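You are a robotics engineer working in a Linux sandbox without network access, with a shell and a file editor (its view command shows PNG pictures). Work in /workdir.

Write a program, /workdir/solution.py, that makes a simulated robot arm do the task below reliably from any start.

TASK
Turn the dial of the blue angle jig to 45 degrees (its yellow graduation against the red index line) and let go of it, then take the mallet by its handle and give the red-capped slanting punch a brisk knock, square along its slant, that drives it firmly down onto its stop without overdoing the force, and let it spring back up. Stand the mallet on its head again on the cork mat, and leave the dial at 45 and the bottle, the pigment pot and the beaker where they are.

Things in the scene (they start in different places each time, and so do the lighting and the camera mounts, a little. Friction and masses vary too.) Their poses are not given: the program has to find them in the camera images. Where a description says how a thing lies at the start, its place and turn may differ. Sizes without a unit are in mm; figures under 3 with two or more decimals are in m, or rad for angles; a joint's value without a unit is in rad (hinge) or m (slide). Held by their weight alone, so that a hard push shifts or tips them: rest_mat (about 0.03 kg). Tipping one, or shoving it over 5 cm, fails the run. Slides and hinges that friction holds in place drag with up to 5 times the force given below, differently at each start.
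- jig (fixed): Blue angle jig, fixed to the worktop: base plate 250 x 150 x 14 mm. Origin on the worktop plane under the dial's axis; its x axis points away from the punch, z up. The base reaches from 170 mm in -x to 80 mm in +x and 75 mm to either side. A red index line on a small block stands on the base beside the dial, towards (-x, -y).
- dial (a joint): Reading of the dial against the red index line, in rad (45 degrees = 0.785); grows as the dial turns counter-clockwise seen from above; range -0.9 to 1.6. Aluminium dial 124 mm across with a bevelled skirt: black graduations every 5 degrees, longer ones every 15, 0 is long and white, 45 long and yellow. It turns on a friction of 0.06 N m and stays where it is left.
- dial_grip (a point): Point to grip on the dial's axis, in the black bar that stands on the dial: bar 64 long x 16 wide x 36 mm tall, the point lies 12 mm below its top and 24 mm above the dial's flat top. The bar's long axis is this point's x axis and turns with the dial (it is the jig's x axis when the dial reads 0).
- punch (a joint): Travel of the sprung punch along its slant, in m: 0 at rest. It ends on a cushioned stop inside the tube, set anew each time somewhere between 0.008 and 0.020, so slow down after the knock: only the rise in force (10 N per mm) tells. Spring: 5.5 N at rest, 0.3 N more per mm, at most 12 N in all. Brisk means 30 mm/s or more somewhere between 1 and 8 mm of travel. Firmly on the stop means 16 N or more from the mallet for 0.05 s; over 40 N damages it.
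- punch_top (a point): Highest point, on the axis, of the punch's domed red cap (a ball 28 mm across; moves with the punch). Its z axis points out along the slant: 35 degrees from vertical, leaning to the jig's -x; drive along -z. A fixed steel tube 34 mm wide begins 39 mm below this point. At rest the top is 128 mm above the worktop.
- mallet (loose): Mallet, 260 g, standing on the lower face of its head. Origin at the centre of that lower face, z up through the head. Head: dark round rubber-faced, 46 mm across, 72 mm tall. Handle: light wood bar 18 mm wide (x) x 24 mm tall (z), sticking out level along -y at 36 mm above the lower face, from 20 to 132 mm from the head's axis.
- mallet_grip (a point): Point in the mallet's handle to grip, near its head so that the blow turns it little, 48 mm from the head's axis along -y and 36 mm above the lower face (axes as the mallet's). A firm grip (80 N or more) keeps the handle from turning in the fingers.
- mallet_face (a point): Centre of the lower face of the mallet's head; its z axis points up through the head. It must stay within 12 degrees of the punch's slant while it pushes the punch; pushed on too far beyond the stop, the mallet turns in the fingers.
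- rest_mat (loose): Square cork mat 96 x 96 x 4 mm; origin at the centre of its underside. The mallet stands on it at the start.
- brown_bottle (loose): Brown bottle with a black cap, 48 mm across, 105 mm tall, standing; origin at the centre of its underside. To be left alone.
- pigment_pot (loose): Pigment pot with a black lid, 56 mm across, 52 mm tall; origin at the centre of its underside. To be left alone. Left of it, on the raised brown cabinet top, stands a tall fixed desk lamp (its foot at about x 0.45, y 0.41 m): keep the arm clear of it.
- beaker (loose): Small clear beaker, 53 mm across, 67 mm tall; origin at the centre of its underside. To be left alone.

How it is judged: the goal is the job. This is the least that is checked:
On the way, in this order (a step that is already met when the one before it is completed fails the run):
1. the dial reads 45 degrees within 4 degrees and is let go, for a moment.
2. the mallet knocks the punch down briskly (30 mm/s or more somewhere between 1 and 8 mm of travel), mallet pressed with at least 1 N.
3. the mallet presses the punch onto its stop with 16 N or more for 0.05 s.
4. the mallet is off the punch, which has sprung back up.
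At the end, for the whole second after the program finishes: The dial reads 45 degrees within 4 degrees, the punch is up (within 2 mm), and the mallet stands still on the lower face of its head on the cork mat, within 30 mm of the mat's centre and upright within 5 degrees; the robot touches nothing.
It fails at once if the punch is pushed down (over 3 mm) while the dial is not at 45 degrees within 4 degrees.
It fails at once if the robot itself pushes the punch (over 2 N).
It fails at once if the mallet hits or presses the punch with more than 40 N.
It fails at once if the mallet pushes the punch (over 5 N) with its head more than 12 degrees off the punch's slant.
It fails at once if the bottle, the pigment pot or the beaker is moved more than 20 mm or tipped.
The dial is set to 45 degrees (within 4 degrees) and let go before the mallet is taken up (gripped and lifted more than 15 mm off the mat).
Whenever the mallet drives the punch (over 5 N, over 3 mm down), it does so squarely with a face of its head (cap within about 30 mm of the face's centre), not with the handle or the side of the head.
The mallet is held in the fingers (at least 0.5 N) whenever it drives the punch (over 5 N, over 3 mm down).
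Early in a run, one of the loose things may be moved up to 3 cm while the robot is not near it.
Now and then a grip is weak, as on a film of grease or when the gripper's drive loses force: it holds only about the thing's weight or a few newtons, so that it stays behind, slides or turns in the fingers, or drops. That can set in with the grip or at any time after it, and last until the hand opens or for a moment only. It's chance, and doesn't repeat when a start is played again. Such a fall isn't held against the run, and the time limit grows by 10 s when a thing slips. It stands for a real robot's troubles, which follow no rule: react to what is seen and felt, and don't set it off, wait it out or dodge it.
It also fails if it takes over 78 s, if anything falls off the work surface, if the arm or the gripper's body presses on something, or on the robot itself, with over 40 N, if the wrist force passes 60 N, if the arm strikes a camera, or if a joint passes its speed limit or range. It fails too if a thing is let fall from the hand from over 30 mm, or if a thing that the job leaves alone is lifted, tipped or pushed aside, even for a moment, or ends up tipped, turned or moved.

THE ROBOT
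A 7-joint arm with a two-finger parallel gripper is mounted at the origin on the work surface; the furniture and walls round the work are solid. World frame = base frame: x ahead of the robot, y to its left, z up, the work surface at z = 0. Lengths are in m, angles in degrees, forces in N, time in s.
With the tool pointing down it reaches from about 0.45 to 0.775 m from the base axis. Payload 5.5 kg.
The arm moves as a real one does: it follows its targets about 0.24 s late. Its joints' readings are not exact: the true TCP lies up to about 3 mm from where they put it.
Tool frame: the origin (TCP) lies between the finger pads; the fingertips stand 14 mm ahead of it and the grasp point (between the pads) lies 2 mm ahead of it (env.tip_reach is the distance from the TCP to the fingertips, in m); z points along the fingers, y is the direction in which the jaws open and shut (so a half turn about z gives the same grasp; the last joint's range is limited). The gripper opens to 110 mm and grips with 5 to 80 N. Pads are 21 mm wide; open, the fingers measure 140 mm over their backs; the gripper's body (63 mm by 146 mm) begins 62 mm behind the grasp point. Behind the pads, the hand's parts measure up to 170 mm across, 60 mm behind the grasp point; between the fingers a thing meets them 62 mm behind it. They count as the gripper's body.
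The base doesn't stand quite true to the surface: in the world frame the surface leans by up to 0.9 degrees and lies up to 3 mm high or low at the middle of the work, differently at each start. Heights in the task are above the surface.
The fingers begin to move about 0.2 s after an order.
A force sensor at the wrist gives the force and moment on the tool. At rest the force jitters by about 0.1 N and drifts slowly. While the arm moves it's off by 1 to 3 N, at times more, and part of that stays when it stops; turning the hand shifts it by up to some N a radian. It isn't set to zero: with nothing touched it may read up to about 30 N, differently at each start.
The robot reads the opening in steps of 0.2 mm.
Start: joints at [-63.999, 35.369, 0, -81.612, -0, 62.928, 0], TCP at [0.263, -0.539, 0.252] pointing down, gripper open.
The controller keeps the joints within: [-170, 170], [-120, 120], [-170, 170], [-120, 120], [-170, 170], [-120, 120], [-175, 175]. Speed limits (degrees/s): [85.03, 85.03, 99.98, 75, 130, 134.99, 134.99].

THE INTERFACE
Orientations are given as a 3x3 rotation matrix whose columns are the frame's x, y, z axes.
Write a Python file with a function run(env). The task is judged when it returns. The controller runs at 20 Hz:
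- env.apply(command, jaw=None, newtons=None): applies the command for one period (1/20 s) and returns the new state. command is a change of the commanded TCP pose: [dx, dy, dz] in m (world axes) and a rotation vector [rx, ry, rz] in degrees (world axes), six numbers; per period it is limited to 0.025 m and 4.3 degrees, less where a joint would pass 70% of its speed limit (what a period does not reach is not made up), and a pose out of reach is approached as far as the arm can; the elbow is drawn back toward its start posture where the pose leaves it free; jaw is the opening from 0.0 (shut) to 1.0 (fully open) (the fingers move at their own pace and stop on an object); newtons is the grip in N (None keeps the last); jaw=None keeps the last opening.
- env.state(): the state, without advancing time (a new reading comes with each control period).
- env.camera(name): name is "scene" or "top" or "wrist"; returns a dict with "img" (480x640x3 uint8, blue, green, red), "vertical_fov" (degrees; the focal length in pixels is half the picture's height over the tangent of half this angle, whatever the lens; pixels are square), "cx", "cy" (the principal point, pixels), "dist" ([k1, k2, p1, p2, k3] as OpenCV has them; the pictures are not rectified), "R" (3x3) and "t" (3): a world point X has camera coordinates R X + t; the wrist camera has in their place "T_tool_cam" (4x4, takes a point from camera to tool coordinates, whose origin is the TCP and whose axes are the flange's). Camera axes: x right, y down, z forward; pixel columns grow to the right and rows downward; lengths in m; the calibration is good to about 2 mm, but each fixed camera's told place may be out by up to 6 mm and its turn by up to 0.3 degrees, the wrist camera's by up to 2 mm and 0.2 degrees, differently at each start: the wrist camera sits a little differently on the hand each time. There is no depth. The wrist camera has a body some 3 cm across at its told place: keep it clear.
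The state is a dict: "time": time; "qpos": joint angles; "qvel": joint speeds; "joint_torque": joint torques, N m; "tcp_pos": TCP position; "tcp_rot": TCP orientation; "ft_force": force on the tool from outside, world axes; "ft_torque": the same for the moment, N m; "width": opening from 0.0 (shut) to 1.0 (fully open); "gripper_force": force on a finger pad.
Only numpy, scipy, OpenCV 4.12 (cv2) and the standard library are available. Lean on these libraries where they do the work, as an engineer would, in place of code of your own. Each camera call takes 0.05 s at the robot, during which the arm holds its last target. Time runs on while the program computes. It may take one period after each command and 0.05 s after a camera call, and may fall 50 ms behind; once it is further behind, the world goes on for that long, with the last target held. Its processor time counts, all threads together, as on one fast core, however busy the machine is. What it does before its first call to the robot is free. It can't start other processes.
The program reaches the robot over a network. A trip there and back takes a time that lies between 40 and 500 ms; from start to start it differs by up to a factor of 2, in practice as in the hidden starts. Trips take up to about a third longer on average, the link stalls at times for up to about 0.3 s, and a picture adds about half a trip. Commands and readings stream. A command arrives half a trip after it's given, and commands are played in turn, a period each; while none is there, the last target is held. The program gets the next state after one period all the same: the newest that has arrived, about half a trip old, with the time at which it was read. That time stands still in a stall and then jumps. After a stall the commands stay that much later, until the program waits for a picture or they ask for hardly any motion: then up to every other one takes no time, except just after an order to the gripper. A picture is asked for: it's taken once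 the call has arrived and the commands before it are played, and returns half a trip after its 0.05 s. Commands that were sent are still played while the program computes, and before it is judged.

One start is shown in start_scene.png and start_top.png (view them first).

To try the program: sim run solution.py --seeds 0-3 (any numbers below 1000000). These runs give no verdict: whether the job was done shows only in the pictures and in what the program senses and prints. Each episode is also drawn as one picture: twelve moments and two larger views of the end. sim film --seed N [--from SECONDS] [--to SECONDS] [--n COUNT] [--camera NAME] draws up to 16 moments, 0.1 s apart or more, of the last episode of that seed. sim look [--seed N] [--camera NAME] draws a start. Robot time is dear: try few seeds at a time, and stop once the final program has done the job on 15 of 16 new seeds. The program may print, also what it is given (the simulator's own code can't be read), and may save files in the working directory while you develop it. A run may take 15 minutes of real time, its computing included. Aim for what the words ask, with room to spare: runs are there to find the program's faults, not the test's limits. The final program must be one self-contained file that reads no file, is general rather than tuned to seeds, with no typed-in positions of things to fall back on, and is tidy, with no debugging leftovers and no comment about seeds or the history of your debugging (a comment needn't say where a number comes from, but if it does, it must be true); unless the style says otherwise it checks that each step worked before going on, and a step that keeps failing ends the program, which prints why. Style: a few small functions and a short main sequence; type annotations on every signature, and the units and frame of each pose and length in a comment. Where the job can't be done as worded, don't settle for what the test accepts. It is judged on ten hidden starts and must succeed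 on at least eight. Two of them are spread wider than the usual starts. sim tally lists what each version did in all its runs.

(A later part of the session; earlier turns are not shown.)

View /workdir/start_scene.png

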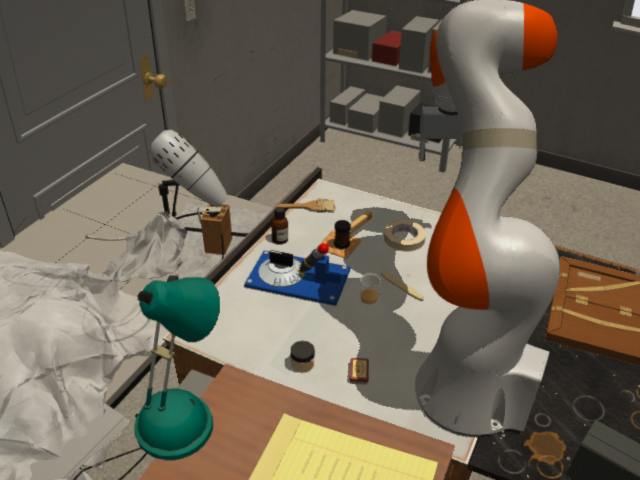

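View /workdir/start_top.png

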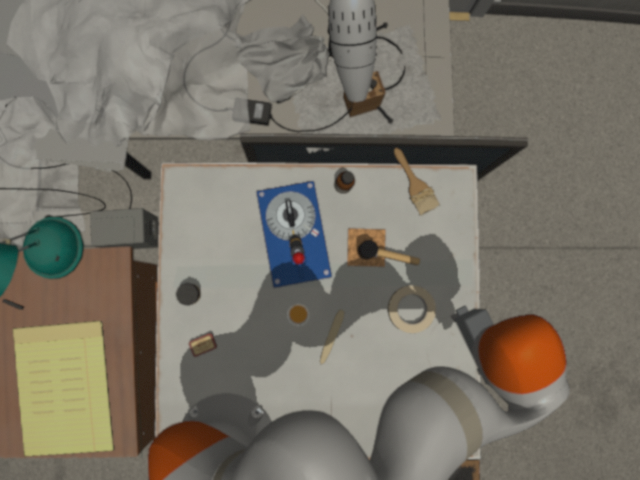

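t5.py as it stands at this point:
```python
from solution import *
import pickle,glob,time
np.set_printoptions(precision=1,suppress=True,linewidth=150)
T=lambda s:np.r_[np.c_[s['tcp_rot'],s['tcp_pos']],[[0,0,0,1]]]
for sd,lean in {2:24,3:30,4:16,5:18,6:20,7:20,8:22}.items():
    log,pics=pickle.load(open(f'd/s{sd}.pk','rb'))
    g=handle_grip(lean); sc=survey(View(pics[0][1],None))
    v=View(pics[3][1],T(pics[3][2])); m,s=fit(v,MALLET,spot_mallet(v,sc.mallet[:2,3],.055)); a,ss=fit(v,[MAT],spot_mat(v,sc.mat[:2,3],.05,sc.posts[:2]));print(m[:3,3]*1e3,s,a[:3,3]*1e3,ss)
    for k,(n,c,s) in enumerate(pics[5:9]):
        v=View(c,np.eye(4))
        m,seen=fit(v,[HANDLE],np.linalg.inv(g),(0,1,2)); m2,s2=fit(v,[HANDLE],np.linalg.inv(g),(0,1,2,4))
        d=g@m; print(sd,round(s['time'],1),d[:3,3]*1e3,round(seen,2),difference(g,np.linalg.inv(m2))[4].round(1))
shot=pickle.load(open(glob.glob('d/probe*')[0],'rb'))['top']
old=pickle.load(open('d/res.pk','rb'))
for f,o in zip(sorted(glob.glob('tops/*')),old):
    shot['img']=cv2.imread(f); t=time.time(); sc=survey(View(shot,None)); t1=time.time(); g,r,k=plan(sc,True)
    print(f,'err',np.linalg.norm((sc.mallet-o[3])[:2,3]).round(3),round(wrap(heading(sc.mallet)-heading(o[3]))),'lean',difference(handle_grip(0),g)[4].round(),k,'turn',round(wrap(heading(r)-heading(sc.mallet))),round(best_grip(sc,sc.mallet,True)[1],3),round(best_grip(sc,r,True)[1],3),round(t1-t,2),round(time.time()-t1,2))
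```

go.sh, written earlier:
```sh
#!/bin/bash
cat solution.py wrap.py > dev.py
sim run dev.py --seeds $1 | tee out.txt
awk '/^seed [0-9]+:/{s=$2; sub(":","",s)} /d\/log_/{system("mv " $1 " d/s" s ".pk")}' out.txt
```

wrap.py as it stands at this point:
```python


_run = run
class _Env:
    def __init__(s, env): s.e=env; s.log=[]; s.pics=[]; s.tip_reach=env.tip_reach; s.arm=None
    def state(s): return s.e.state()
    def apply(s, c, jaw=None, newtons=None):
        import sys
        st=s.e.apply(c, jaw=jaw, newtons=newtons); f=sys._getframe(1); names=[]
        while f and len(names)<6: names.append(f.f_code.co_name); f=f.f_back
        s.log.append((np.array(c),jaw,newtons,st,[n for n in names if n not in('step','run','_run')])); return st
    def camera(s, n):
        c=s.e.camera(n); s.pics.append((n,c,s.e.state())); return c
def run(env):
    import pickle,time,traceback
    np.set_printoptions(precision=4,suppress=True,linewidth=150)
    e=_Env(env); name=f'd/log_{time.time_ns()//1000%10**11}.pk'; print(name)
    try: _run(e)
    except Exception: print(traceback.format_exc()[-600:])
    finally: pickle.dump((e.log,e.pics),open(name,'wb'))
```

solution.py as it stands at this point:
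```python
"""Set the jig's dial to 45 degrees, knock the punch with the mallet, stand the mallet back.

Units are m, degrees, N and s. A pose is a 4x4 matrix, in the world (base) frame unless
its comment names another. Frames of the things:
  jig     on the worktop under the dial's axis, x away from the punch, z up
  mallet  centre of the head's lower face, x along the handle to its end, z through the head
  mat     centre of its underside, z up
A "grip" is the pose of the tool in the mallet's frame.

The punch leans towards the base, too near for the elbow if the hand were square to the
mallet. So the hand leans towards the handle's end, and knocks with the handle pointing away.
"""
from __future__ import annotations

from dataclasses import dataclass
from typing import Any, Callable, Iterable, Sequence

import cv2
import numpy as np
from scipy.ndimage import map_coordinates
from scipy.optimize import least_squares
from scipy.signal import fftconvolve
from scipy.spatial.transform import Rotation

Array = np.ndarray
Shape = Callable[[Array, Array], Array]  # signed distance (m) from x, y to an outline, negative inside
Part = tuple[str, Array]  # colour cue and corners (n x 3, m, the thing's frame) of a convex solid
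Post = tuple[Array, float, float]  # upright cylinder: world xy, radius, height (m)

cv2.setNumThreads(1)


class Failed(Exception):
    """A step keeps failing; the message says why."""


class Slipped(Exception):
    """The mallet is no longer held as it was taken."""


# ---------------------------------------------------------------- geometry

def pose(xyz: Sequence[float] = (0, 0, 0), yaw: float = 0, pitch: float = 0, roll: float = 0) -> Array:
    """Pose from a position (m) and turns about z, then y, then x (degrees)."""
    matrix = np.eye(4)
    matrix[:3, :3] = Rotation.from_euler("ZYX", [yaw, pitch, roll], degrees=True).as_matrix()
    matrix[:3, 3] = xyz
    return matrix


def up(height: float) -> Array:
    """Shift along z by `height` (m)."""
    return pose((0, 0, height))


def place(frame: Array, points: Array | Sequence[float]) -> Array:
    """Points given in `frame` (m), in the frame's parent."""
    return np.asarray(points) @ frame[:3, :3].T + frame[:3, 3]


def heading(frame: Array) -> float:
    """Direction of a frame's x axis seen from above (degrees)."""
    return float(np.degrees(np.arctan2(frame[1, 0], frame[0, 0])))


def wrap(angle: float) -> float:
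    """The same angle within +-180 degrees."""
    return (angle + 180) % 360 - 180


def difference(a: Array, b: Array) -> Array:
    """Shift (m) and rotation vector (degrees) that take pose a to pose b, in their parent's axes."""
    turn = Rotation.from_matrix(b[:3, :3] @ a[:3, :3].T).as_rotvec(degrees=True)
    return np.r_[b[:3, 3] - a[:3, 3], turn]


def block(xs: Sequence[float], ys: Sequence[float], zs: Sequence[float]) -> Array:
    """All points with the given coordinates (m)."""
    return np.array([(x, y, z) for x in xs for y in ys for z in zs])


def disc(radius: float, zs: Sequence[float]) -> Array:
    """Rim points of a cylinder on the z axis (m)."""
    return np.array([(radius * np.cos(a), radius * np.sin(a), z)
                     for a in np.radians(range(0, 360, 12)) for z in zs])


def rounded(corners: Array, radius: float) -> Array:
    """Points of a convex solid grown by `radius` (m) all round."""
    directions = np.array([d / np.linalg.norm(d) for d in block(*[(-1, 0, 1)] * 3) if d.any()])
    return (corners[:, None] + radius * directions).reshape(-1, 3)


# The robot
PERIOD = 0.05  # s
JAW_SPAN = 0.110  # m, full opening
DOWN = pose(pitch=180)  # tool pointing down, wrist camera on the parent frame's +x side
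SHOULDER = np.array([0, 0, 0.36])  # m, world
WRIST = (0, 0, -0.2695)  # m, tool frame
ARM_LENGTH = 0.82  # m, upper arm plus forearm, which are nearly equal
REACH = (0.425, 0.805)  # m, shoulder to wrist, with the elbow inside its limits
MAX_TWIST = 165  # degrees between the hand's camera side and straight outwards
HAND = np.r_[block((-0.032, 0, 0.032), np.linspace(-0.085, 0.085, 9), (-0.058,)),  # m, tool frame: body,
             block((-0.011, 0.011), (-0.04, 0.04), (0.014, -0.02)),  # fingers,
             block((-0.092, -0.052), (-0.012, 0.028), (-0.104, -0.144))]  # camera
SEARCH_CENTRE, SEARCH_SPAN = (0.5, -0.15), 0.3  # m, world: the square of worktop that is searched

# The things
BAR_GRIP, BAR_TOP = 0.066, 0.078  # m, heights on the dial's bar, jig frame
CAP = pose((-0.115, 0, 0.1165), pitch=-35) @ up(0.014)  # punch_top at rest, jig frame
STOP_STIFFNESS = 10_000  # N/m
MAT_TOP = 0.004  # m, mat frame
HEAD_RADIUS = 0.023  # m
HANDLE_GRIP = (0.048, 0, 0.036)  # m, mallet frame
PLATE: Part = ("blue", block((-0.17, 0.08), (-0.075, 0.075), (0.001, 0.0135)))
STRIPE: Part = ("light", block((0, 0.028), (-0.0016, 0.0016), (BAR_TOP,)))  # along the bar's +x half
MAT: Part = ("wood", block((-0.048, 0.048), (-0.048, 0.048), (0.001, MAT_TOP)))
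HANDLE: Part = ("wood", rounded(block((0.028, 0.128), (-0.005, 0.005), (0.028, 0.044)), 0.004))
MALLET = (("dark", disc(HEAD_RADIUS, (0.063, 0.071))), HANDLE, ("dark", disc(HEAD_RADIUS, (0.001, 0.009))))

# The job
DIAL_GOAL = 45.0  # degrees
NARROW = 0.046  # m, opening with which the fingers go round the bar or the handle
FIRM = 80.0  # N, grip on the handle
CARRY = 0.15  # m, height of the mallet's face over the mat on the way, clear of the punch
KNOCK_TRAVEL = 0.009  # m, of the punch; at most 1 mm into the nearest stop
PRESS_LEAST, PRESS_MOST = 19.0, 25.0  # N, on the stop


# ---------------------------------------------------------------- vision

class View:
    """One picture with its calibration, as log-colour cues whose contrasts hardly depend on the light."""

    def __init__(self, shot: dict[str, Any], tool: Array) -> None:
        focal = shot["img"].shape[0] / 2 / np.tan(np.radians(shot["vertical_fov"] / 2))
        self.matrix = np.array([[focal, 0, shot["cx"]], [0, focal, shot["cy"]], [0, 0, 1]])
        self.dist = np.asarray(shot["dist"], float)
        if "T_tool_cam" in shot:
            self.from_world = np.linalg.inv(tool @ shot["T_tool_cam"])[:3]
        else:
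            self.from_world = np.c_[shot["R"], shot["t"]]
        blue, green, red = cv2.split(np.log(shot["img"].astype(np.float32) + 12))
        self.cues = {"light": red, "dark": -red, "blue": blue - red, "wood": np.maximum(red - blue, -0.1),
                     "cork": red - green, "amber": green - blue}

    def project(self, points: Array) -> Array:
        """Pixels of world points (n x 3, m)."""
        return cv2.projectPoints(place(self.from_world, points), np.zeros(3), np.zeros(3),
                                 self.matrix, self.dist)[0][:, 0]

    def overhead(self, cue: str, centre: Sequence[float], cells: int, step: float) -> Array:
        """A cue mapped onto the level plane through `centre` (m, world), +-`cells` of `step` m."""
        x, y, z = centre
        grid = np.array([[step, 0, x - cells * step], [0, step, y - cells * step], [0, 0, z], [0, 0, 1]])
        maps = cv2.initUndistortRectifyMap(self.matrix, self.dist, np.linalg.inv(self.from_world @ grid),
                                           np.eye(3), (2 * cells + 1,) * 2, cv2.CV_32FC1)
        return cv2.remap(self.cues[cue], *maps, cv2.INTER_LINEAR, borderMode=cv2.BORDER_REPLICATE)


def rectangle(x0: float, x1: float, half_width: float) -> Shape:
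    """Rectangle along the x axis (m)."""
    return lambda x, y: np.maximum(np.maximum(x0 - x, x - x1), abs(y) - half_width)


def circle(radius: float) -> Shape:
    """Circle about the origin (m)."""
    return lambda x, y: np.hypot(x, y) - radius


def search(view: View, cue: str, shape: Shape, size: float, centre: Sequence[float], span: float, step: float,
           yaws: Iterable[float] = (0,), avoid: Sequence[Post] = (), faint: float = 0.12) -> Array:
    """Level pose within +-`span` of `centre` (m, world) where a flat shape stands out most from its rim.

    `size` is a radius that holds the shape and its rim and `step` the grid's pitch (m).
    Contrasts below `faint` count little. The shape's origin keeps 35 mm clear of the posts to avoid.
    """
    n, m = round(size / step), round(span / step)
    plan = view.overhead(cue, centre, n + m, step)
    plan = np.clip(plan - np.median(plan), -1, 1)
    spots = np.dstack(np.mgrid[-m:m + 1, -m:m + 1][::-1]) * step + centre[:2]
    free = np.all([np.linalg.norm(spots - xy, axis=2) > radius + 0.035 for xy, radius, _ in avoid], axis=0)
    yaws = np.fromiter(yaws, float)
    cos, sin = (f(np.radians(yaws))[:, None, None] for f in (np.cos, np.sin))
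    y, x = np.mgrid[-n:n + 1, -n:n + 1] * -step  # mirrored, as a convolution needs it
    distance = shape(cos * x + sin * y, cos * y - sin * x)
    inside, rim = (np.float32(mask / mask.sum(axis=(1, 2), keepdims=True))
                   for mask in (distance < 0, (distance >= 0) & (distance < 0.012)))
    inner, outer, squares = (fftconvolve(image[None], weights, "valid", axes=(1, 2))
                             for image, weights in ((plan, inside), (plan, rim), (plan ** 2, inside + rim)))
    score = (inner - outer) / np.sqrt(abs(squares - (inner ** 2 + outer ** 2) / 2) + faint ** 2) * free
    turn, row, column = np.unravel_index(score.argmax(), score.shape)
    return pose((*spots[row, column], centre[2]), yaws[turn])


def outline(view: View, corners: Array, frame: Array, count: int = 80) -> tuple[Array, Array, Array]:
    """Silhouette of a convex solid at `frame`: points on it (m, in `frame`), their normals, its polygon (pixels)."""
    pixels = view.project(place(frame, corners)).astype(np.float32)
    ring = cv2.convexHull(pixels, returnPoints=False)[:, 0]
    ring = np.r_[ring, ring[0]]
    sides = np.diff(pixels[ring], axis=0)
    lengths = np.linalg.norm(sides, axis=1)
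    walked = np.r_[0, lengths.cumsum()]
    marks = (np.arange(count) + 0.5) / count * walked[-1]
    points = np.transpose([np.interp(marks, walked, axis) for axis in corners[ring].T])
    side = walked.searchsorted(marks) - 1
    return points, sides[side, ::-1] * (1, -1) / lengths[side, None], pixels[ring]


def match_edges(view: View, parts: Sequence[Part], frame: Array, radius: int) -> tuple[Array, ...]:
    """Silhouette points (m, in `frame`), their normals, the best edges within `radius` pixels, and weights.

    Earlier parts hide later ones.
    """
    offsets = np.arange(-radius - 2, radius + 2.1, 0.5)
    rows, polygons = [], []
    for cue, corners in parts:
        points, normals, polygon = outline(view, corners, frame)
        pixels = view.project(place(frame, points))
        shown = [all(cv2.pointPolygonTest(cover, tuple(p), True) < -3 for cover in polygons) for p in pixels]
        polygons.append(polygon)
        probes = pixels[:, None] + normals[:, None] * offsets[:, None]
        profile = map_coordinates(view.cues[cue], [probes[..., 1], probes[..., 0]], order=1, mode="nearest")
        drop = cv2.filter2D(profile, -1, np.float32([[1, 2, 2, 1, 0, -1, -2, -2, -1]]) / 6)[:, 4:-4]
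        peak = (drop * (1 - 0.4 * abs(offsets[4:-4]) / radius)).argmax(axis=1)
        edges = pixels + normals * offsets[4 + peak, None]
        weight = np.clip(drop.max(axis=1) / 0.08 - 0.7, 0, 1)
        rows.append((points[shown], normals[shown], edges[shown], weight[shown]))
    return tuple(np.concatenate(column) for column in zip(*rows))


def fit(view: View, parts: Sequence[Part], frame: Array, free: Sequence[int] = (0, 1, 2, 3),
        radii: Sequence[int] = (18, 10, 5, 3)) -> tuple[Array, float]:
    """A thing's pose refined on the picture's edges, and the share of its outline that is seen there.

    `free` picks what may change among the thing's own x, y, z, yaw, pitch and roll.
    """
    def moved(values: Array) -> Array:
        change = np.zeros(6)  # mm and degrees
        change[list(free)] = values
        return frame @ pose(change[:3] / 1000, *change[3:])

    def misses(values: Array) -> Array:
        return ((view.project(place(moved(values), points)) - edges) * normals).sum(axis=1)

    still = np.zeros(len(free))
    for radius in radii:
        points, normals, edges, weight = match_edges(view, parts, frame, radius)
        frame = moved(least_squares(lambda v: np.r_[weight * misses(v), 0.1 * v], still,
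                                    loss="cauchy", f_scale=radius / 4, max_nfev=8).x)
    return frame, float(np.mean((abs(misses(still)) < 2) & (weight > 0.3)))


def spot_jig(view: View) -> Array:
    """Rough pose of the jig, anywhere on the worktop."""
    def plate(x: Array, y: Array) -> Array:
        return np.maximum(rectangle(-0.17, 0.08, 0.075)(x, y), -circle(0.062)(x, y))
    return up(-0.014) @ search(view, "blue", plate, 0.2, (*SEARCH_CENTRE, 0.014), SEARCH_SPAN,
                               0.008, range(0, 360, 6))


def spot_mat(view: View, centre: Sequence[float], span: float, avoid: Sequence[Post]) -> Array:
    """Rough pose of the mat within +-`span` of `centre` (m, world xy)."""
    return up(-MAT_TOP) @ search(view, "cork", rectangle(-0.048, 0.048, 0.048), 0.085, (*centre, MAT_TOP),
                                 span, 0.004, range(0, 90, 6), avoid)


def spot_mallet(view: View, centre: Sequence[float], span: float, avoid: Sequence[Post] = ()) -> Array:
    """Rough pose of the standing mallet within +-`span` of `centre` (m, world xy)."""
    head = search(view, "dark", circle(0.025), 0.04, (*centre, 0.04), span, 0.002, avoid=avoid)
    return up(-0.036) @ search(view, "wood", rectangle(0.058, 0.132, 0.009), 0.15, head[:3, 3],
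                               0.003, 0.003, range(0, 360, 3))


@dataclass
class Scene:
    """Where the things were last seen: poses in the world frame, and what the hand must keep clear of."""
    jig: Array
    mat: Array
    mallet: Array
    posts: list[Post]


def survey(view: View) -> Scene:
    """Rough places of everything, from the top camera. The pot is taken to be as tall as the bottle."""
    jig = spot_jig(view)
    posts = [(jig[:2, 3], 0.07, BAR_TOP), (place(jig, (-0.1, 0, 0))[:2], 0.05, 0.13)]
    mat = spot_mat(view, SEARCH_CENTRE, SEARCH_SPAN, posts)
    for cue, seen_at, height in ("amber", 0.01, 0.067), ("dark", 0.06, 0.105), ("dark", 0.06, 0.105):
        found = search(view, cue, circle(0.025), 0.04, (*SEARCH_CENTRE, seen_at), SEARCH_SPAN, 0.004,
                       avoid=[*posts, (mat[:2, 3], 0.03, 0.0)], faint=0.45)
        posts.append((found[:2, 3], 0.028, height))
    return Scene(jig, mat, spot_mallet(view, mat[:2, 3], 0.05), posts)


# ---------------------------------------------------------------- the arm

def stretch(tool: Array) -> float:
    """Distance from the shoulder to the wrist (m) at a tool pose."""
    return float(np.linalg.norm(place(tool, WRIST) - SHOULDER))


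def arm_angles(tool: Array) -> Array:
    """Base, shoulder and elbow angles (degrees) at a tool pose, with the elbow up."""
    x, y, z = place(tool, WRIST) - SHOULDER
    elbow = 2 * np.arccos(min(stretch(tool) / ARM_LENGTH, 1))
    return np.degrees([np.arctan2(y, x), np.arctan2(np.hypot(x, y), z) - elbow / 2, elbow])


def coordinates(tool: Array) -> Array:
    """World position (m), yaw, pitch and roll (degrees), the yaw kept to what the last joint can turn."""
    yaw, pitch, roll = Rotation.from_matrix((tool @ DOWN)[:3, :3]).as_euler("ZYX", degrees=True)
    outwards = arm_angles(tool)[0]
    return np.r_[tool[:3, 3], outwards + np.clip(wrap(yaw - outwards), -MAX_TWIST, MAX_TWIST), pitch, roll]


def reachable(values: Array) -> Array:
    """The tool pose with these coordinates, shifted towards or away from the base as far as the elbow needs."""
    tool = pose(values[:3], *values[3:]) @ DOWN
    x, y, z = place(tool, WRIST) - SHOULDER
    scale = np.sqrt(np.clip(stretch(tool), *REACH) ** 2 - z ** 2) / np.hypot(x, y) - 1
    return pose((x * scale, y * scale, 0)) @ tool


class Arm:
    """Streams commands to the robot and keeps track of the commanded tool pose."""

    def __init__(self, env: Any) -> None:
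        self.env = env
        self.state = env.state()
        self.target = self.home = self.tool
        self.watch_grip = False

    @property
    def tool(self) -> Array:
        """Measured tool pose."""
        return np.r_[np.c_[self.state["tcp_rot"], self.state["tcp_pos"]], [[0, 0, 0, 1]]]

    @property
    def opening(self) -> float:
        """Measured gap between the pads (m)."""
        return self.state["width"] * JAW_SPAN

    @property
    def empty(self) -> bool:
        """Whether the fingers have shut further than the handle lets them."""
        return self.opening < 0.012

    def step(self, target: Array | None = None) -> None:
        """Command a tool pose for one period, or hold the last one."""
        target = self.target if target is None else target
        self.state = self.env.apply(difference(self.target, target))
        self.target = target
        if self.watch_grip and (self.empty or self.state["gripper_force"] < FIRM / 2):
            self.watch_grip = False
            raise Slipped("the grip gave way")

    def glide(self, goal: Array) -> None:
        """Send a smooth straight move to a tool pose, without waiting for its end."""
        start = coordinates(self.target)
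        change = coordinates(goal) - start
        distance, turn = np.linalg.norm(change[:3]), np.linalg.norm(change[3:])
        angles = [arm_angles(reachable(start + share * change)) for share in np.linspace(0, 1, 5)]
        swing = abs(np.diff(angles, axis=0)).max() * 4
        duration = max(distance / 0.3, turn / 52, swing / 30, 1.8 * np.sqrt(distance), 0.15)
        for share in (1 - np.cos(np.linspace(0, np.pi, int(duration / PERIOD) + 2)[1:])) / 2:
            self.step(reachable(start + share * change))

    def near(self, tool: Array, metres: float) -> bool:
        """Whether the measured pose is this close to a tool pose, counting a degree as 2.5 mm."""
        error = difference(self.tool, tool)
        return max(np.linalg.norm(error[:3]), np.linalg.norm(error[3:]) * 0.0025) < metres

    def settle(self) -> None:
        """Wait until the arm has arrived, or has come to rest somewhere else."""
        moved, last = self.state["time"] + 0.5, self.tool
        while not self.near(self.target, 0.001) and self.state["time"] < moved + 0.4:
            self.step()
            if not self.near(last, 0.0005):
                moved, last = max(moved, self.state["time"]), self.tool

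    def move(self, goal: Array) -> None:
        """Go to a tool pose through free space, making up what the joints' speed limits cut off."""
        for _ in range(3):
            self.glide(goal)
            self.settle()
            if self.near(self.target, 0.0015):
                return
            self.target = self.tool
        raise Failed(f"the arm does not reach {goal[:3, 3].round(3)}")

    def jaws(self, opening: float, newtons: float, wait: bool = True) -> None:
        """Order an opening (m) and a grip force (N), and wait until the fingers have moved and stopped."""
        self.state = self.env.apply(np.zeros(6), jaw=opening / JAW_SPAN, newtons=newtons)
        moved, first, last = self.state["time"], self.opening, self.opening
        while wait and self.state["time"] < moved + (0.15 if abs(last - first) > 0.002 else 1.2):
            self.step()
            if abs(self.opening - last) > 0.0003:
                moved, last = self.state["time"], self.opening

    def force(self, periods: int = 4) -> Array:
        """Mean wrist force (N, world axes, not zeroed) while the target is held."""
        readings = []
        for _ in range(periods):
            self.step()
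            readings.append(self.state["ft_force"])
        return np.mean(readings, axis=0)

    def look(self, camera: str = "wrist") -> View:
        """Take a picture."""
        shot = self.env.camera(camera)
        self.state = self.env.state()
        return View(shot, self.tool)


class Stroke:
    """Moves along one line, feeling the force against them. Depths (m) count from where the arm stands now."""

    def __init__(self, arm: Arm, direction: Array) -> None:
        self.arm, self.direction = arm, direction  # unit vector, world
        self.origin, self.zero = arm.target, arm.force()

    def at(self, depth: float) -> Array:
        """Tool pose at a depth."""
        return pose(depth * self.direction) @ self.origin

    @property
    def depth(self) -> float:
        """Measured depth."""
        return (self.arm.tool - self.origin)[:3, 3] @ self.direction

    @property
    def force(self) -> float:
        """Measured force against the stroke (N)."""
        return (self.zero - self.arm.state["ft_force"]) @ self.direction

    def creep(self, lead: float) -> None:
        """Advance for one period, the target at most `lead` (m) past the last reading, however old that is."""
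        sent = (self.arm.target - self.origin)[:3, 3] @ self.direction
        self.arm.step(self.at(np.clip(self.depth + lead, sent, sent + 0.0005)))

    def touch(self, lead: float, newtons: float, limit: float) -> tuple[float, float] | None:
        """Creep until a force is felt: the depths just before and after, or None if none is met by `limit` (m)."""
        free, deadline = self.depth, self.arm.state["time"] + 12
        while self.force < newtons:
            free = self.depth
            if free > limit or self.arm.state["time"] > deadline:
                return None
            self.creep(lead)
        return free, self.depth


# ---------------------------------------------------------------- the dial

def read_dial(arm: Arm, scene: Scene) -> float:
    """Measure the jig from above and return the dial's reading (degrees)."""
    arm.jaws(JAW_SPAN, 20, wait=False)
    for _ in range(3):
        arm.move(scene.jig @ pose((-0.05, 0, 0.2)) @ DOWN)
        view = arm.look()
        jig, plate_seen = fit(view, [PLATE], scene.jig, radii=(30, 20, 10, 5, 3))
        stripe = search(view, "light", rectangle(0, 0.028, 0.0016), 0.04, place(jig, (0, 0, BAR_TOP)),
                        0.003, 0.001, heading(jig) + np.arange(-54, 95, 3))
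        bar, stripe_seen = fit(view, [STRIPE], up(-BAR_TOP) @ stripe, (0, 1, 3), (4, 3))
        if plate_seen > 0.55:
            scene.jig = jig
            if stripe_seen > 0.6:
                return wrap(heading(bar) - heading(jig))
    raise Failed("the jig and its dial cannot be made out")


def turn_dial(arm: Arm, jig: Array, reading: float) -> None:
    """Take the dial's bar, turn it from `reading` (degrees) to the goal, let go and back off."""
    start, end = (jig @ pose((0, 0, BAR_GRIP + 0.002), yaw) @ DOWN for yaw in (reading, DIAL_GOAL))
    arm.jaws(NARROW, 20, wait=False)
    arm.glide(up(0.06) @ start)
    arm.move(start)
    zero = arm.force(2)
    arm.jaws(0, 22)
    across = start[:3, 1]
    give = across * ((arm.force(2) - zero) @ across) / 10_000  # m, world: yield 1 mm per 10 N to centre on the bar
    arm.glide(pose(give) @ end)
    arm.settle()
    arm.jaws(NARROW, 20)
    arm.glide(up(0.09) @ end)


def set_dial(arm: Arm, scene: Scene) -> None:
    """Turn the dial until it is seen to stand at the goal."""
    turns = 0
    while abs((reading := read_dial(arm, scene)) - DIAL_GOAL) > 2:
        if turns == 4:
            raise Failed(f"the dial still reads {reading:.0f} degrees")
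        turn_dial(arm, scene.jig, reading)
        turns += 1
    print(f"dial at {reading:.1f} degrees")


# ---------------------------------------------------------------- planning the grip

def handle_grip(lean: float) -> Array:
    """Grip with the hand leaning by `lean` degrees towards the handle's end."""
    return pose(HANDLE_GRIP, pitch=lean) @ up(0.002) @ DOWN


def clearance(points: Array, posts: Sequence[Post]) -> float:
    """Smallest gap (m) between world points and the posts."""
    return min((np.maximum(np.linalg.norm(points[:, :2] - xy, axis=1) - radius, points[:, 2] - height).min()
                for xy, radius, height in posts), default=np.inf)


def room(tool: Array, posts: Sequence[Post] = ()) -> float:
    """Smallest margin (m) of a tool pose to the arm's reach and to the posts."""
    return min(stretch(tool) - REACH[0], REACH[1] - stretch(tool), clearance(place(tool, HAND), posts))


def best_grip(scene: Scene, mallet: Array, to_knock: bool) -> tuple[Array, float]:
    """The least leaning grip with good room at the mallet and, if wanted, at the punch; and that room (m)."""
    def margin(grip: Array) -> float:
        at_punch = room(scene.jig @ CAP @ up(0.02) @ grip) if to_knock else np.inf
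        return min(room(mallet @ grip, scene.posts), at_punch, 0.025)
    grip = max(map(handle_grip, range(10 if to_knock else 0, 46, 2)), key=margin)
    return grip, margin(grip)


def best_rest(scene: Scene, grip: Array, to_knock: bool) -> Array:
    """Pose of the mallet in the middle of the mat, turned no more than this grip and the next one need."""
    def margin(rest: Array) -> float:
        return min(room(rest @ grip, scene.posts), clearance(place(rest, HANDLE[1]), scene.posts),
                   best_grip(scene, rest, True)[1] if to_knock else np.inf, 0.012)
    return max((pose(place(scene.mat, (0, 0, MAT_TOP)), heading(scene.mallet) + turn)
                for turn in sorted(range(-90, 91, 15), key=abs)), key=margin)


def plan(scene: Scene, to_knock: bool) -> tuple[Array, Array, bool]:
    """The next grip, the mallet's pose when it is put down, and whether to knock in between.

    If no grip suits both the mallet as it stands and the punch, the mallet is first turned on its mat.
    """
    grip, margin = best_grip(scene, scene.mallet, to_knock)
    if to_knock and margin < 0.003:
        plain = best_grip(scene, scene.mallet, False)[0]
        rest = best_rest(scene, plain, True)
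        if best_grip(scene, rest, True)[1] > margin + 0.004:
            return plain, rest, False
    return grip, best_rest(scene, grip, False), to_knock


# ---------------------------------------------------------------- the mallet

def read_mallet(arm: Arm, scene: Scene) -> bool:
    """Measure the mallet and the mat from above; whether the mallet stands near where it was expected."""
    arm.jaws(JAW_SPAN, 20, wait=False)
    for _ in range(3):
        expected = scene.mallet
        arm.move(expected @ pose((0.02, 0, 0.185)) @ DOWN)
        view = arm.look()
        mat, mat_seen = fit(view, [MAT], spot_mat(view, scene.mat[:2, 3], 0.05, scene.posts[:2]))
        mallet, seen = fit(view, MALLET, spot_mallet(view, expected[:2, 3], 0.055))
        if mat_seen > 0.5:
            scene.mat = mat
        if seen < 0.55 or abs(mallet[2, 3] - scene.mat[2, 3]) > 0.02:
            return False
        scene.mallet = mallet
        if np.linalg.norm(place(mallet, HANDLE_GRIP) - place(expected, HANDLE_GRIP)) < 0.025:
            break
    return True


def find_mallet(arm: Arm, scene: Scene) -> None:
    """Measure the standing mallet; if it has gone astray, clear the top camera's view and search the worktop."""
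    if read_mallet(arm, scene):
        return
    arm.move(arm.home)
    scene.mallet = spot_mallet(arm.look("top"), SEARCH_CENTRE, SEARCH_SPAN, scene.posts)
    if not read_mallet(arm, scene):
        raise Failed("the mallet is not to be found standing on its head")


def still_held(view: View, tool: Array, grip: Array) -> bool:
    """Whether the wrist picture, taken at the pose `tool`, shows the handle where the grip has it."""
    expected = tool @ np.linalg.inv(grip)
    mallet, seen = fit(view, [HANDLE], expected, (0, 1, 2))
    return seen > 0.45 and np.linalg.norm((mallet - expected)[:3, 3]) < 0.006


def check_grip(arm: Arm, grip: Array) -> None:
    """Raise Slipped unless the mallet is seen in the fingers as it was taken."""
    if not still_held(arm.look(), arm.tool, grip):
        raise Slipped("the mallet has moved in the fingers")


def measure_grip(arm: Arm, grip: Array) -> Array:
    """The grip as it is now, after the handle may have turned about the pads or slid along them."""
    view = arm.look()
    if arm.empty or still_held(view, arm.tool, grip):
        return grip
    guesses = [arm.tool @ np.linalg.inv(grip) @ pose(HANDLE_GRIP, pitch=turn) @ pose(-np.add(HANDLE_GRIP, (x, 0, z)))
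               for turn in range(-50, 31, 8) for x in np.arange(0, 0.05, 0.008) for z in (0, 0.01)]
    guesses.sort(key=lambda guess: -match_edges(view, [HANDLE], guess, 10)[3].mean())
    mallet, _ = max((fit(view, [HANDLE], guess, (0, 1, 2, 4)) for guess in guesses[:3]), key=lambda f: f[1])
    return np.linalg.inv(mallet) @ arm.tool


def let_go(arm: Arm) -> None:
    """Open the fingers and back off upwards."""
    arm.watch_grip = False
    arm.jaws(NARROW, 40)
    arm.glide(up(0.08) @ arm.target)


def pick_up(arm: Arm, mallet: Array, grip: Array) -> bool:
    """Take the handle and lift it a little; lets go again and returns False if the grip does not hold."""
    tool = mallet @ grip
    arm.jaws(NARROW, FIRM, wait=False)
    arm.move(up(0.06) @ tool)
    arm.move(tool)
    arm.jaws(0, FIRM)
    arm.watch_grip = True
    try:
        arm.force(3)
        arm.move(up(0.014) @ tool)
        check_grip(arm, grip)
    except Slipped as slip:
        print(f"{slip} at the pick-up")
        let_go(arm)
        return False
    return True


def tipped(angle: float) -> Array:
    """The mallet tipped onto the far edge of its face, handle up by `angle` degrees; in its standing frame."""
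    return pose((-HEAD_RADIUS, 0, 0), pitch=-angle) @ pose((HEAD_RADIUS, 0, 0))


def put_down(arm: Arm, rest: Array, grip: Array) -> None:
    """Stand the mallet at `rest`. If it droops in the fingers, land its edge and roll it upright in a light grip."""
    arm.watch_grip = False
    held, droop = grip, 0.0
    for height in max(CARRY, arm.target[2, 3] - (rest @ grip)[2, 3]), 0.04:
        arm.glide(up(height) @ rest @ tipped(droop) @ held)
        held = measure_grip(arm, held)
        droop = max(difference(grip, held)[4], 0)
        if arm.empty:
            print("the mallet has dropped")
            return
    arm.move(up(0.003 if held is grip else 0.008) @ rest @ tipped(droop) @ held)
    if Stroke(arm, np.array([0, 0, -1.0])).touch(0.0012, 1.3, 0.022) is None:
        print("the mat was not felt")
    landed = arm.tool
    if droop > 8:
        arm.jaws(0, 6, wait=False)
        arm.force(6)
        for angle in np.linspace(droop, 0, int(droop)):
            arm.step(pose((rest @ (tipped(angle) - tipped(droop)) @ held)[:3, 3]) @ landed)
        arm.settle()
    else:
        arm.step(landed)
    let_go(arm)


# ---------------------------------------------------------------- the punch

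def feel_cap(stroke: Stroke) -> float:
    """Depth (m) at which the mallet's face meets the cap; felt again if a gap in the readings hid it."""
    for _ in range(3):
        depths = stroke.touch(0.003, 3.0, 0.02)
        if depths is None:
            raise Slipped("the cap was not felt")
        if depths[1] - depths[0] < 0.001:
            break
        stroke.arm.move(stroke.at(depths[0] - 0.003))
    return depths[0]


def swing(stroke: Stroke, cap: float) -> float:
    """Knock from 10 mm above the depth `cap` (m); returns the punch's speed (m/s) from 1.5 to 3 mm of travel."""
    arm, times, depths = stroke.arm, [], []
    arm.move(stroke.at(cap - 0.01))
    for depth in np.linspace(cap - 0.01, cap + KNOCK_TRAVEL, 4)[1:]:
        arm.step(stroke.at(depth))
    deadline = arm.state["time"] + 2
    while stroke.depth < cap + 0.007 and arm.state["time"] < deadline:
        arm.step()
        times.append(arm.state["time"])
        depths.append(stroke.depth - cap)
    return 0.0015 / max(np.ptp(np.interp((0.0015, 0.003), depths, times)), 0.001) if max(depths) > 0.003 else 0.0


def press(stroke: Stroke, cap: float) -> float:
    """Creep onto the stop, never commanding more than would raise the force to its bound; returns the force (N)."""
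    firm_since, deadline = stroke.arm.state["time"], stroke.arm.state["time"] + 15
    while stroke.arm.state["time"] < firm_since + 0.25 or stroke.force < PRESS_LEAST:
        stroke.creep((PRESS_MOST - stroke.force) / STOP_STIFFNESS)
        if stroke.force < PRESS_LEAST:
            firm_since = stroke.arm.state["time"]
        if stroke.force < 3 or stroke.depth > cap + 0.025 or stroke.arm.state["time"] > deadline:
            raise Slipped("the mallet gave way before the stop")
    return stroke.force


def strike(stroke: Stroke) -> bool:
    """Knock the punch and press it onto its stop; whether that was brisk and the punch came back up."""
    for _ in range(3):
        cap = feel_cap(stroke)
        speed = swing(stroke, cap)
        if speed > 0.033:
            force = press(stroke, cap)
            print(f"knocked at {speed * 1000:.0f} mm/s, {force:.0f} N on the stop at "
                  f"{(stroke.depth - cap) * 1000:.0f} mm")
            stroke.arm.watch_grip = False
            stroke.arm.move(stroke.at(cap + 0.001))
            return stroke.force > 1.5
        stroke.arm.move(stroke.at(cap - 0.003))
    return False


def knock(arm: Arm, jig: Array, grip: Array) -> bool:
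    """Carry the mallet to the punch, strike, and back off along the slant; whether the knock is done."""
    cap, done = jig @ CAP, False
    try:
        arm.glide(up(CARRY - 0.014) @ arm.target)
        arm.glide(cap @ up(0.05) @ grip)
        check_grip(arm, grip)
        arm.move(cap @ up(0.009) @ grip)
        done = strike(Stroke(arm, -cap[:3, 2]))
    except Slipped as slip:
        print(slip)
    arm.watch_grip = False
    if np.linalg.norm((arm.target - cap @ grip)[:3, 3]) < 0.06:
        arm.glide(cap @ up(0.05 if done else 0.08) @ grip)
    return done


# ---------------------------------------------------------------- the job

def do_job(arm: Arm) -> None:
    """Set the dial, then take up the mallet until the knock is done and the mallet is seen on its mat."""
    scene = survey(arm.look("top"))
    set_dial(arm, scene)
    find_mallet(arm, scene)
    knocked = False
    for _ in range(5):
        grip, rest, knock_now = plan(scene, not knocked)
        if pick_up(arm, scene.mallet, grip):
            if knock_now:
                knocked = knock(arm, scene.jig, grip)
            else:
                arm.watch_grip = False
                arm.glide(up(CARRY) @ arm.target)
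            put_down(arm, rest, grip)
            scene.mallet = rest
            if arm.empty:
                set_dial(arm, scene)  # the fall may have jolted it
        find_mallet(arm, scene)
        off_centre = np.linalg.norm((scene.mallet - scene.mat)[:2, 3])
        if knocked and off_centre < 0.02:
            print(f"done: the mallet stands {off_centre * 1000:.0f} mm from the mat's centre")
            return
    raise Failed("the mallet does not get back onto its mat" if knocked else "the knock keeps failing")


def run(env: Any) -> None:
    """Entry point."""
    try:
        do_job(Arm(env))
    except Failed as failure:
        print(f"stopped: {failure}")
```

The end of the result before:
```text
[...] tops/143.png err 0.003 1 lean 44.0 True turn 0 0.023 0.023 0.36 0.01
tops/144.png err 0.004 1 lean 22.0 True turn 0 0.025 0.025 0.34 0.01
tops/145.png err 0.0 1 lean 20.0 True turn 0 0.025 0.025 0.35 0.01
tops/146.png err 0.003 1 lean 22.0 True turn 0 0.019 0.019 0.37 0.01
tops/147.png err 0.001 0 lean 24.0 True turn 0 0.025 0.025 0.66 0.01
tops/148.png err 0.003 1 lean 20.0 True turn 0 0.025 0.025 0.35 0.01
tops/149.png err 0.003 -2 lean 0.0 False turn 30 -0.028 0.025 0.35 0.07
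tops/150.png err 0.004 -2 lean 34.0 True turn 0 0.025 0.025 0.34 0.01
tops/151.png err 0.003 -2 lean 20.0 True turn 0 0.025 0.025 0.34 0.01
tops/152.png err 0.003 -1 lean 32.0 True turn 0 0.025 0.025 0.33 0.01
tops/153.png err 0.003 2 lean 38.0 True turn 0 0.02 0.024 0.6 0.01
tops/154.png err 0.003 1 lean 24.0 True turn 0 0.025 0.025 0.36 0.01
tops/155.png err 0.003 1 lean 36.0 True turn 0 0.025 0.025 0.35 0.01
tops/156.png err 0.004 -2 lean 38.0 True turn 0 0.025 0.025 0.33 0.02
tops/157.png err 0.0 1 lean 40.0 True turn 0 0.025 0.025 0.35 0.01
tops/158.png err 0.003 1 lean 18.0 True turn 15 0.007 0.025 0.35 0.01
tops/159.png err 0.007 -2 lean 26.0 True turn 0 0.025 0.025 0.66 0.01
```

```bash
cd /workdir; python3 - <<'E'
s=open('solution.py').read()
def rep(a,b):
    global s
    assert s.count(a)==1,a
    s=s.replace(a,b)
rep("SEARCH_CENTRE, SEARCH_SPAN = ","HAND_ROW = 385  # pixel row of the wrist picture below which the hand's body may hide things\nSEARCH_CENTRE, SEARCH_SPAN = ")
rep("/ 0.08 - 0.7, 0, 1)","/ 0.08 - 0.7, 0, 1) * in_sight(edges)")
rep("def outline(",'''def in_sight(pixels: Array) -> Array:
    """Which pixels lie in the part of the wrist picture that the hand's body leaves free."""
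    return np.all((pixels > 2) & (pixels < (637, HAND_ROW)), axis=-1)


def outline(''')
rep("\n# The job\n",'''ROUND_THINGS = (("amber", 0.01, 0.067),  # cue, height at which it shows, full height (m): the beaker,
                ("dark", 0.06, 0.105), ("dark", 0.06, 0.105))  # and bottle and pot, both taken as tall

# The job
''')
rep('''@dataclass
class Scene:''','''def spot_round(view: View, thing: tuple[str, float, float], centre: Sequence[float], span: float,
               avoid: Sequence[Post]) -> Post:
    """One of the round things to be left alone, within +-`span` of `centre` (m, world xy)."""
    cue, level, height = thing
    found = search(view, cue, circle(0.025), 0.04, (*centre, level), span, 0.004, avoid=avoid, faint=0.45)
    return found[:2, 3], 0.028, height


@dataclass
class Scene:''')
rep('''    posts: list[Post]
''','''    posts: list[Post]  # dial, punch, then the round things
''')
rep(''' The pot is taken to be as tall as the bottle."""''','"""')
a=s.index('    for cue, seen_at, height in'); b=s.index('    return Scene(jig')
s=s[:a]+'''    for thing in ROUND_THINGS:
        posts.append(spot_round(view, thing, SEARCH_CENTRE, SEARCH_SPAN, [*posts, (mat[:2, 3], 0.03, 0.0)]))
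'''+s[b:]
rep('''def read_mallet(''','''def update_posts(view: View, scene: Scene) -> None:
    """Find again those round things that the wrist picture shows: they may have been moved."""
    for index, thing in enumerate(ROUND_THINGS, 2):
        xy = scene.posts[index][0]
        if in_sight(view.project(np.array([[*xy, thing[1]]]))).all():
            scene.posts[index] = spot_round(view, thing, xy, 0.04, [*scene.posts[:2], (scene.mallet[:2, 3], 0.03, 0.0)])


def read_mallet(''')
rep('''        scene.mallet = mallet
''','''        scene.mallet = mallet
        update_posts(view, scene)
''')
rep('''    arm.move(arm.home)
''','''    set_dial(arm, scene)  # a falling mallet may have jolted it
    arm.move(arm.home)
''')
rep('''            if arm.empty:
                set_dial(arm, scene)  # the fall may have jolted it
''','')
rep('''            print("the mallet has dropped")
            return''','''            print("the mallet has dropped")
            arm.glide(up(CARRY) @ rest @ grip)
            return''')
open('solution.py','w').write(s)
w=open('wrap.py').read()
w=w.replace("        st=s.e.apply(c, jaw=jaw, newtons=newtons); f=sys._getframe(1); names=[]","        f=sys._getframe(1); names=[]")
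w=w.replace("        s.log.append(","""        if newtons is not None: s.n=newtons
        if FAULT and s.ph==0 and FAULT[0] in names:
            s.k+=1
            if s.k>FAULT[1]: s.ph=1; s.k=0; print('FAULT at',s.e.state()['time'])
        if s.ph==1:
            s.k+=1; newtons=FAULT[2]
            if FAULT[2]==0: jaw,newtons=0.2,5
            if (jaw and FAULT[2]) or s.k>FAULT[3]: s.ph=2; newtons=s.n; jaw=jaw if FAULT[2] else 0
        st=dict(s.e.apply(c, jaw=jaw, newtons=newtons))
        if FAULT and FAULT[4] and s.ph and st['gripper_force']>1: st['gripper_force']=s.n
        s.log.append(""").replace("s.arm=None","s.ph=0; s.k=0; s.n=20").replace("len(names)<6","len(names)<9")
open('wrap.py','w').write(w)
E
sed -i 's/^cat solution.py wrap.py > dev.py/(cat solution.py wrap.py; echo "FAULT=${2:-None}") > dev.py/' go.sh
python3 t5.py 2>&1 | head -33; for s in 112 141 143 102; do ./go.sh $s; done
```

```text
[ 453.4 -274.1   -1.4] 0.8823529411764706 [ 455.5 -277.6   -3.3] 0.825
2 24.2 [-1.7  0.5  1.7] 0.64 -1.1
2 28.6 [-1.6  0.6  2.2] 0.8 -1.4
2 39.4 [-1.6  0.6  2.2] 0.81 -1.2
2 43.8 [-1.7  0.5  1.8] 0.69 -1.4
[ 543.4 -238.9   -0.4] 0.9095744680851063 [ 541.9 -231.7   -3.2] 0.8375
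3 19.4 [-1.1  0.8  1. ] 0.7 -1.5
3 23.4 [-1.   0.9  1.4] 0.82 -1.5
3 30.6 [-1.   0.9  1.3] 0.82 -1.7
3 34.6 [-1.   0.8  1.2] 0.71 -1.5
[ 461.4 -183.7    2.3] 0.8723404255319149 [ 461.6 -185.    -0.1] 0.825
4 18.7 [-1.4  1.   1.3] 0.68 -1.7
4 21.8 [-1.5  1.   1.1] 0.79 -1.2
4 28.6 [-1.5  1.   1.2] 0.82 -1.8
4 31.7 [-1.5  1.   0.9] 0.71 -1.3
[ 522.7 -400.8   -4.1] 0.8563829787234043 [ 527.6 -409.8   -6.1] 0.775
5 20.8 [ 0.8 -2.1  4.1] 0.01 30.5
5 25.0 [ 3.2  1.6 18.1] 0.15 1.6
[ 578.7 -323.     3.5] 0.8994708994708994 [ 576.1 -316.1    0. ] 0.8375
6 20.1 [-0.4  0.2  1.2] 0.69 -1.1
6 25.4 [-0.3  0.3  1.5] 0.81 -1.2
6 33.2 [-0.3  0.4  1.7] 0.81 -1.1
6 38.2 [-0.3  0.2  1.2] 0.7 -1.1
[ 517.6 -326.6    0.5] 0.8936170212765957 [ 513.7 -324.    -1.3] 0.875
7 21.4 [-1.   1.8  1.1] 0.61 -3.7
7 25.7 [-0.9  1.8  1.4] 0.8 -4.1
7 33.4 [-0.8  1.9  1.6] 0.69 -4.1
7 37.8 [-0.9  1.8  1.3] 0.72 -3.8
[ 481.7 -375.8    1.1] 0.9047619047619048 [ 487.4 -377.5   -2.1] 0.7875
8 20.4 [-0.7  1.9  3.1] 0.61 -1.6
8 24.8 [-0.8  1.9  2.8] 0.8 -2.2
8 31.0 [-0.8  1.9  2.9] 0.8 -1.8
8 35.5 [-0.8  1.9  3. ] 0.66 -1.9
seed 112: ran (41.73 s, 1.27 s of it while the program computed)
  peaks (forces smoothed over 0.04 s; joint_speed as a share of its limit): {'wrist_N': 40.54, 'joint_speed': 0.49}
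  printed:
    d/log_18737338408.pk
    dial at 44.8 degrees
    knocked at 47 mm/s, 23 N on the stop at 10 mm
    done: the mallet stands 0 mm from the mat's centre
seed 112 drawn, picture: /workdir/pics/film_9_112.png
1 run
seed 141: ran (46.95 s, 1.45 s of it while the program computed)
  peaks (forces smoothed over 0.04 s; joint_speed as a share of its limit): {'wrist_N': 22.86, 'joint_speed': 0.51}
  printed:
    d/log_18818298706.pk
    dial at 45.0 degrees
    knocked at 49 mm/s, 23 N on the stop at 18 mm
    done: the mallet stands 0 mm from the mat's centre
seed 141 drawn, picture: /workdir/pics/film_10_141.png
1 run
seed 143: ran (42.22 s, 1.7 s of it while the program computed)
  peaks (forces smoothed over 0.04 s; joint_speed as a share of its limit): {'wrist_N': 22.03, 'joint_speed': 0.53}
  printed:
    d/log_18913799578.pk
    dial at 44.9 degrees
    knocked at 46 mm/s, 23 N on the stop at 16 mm
    done: the mallet stands 0 mm from the mat's centre
seed 143 drawn, picture: /workdir/pics/film_11_143.png
1 run
seed 102: ran (61.43 s, 2.95 s of it while the program computed)
  peaks (forces smoothed over 0.04 s; joint_speed as a share of its limit): {'wrist_N': 22.76, 'joint_speed': 0.55}
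  printed:
    d/log_18986556034.pk
    dial at 45.1 degrees
    the grip gave way at the pick-up
    knocked at 46 mm/s, 23 N on the stop at 17 mm
    done: the mallet stands 1 mm from the mat's centre
seed 102 drawn, picture: /workdir/pics/film_12_102.png
1 run
```

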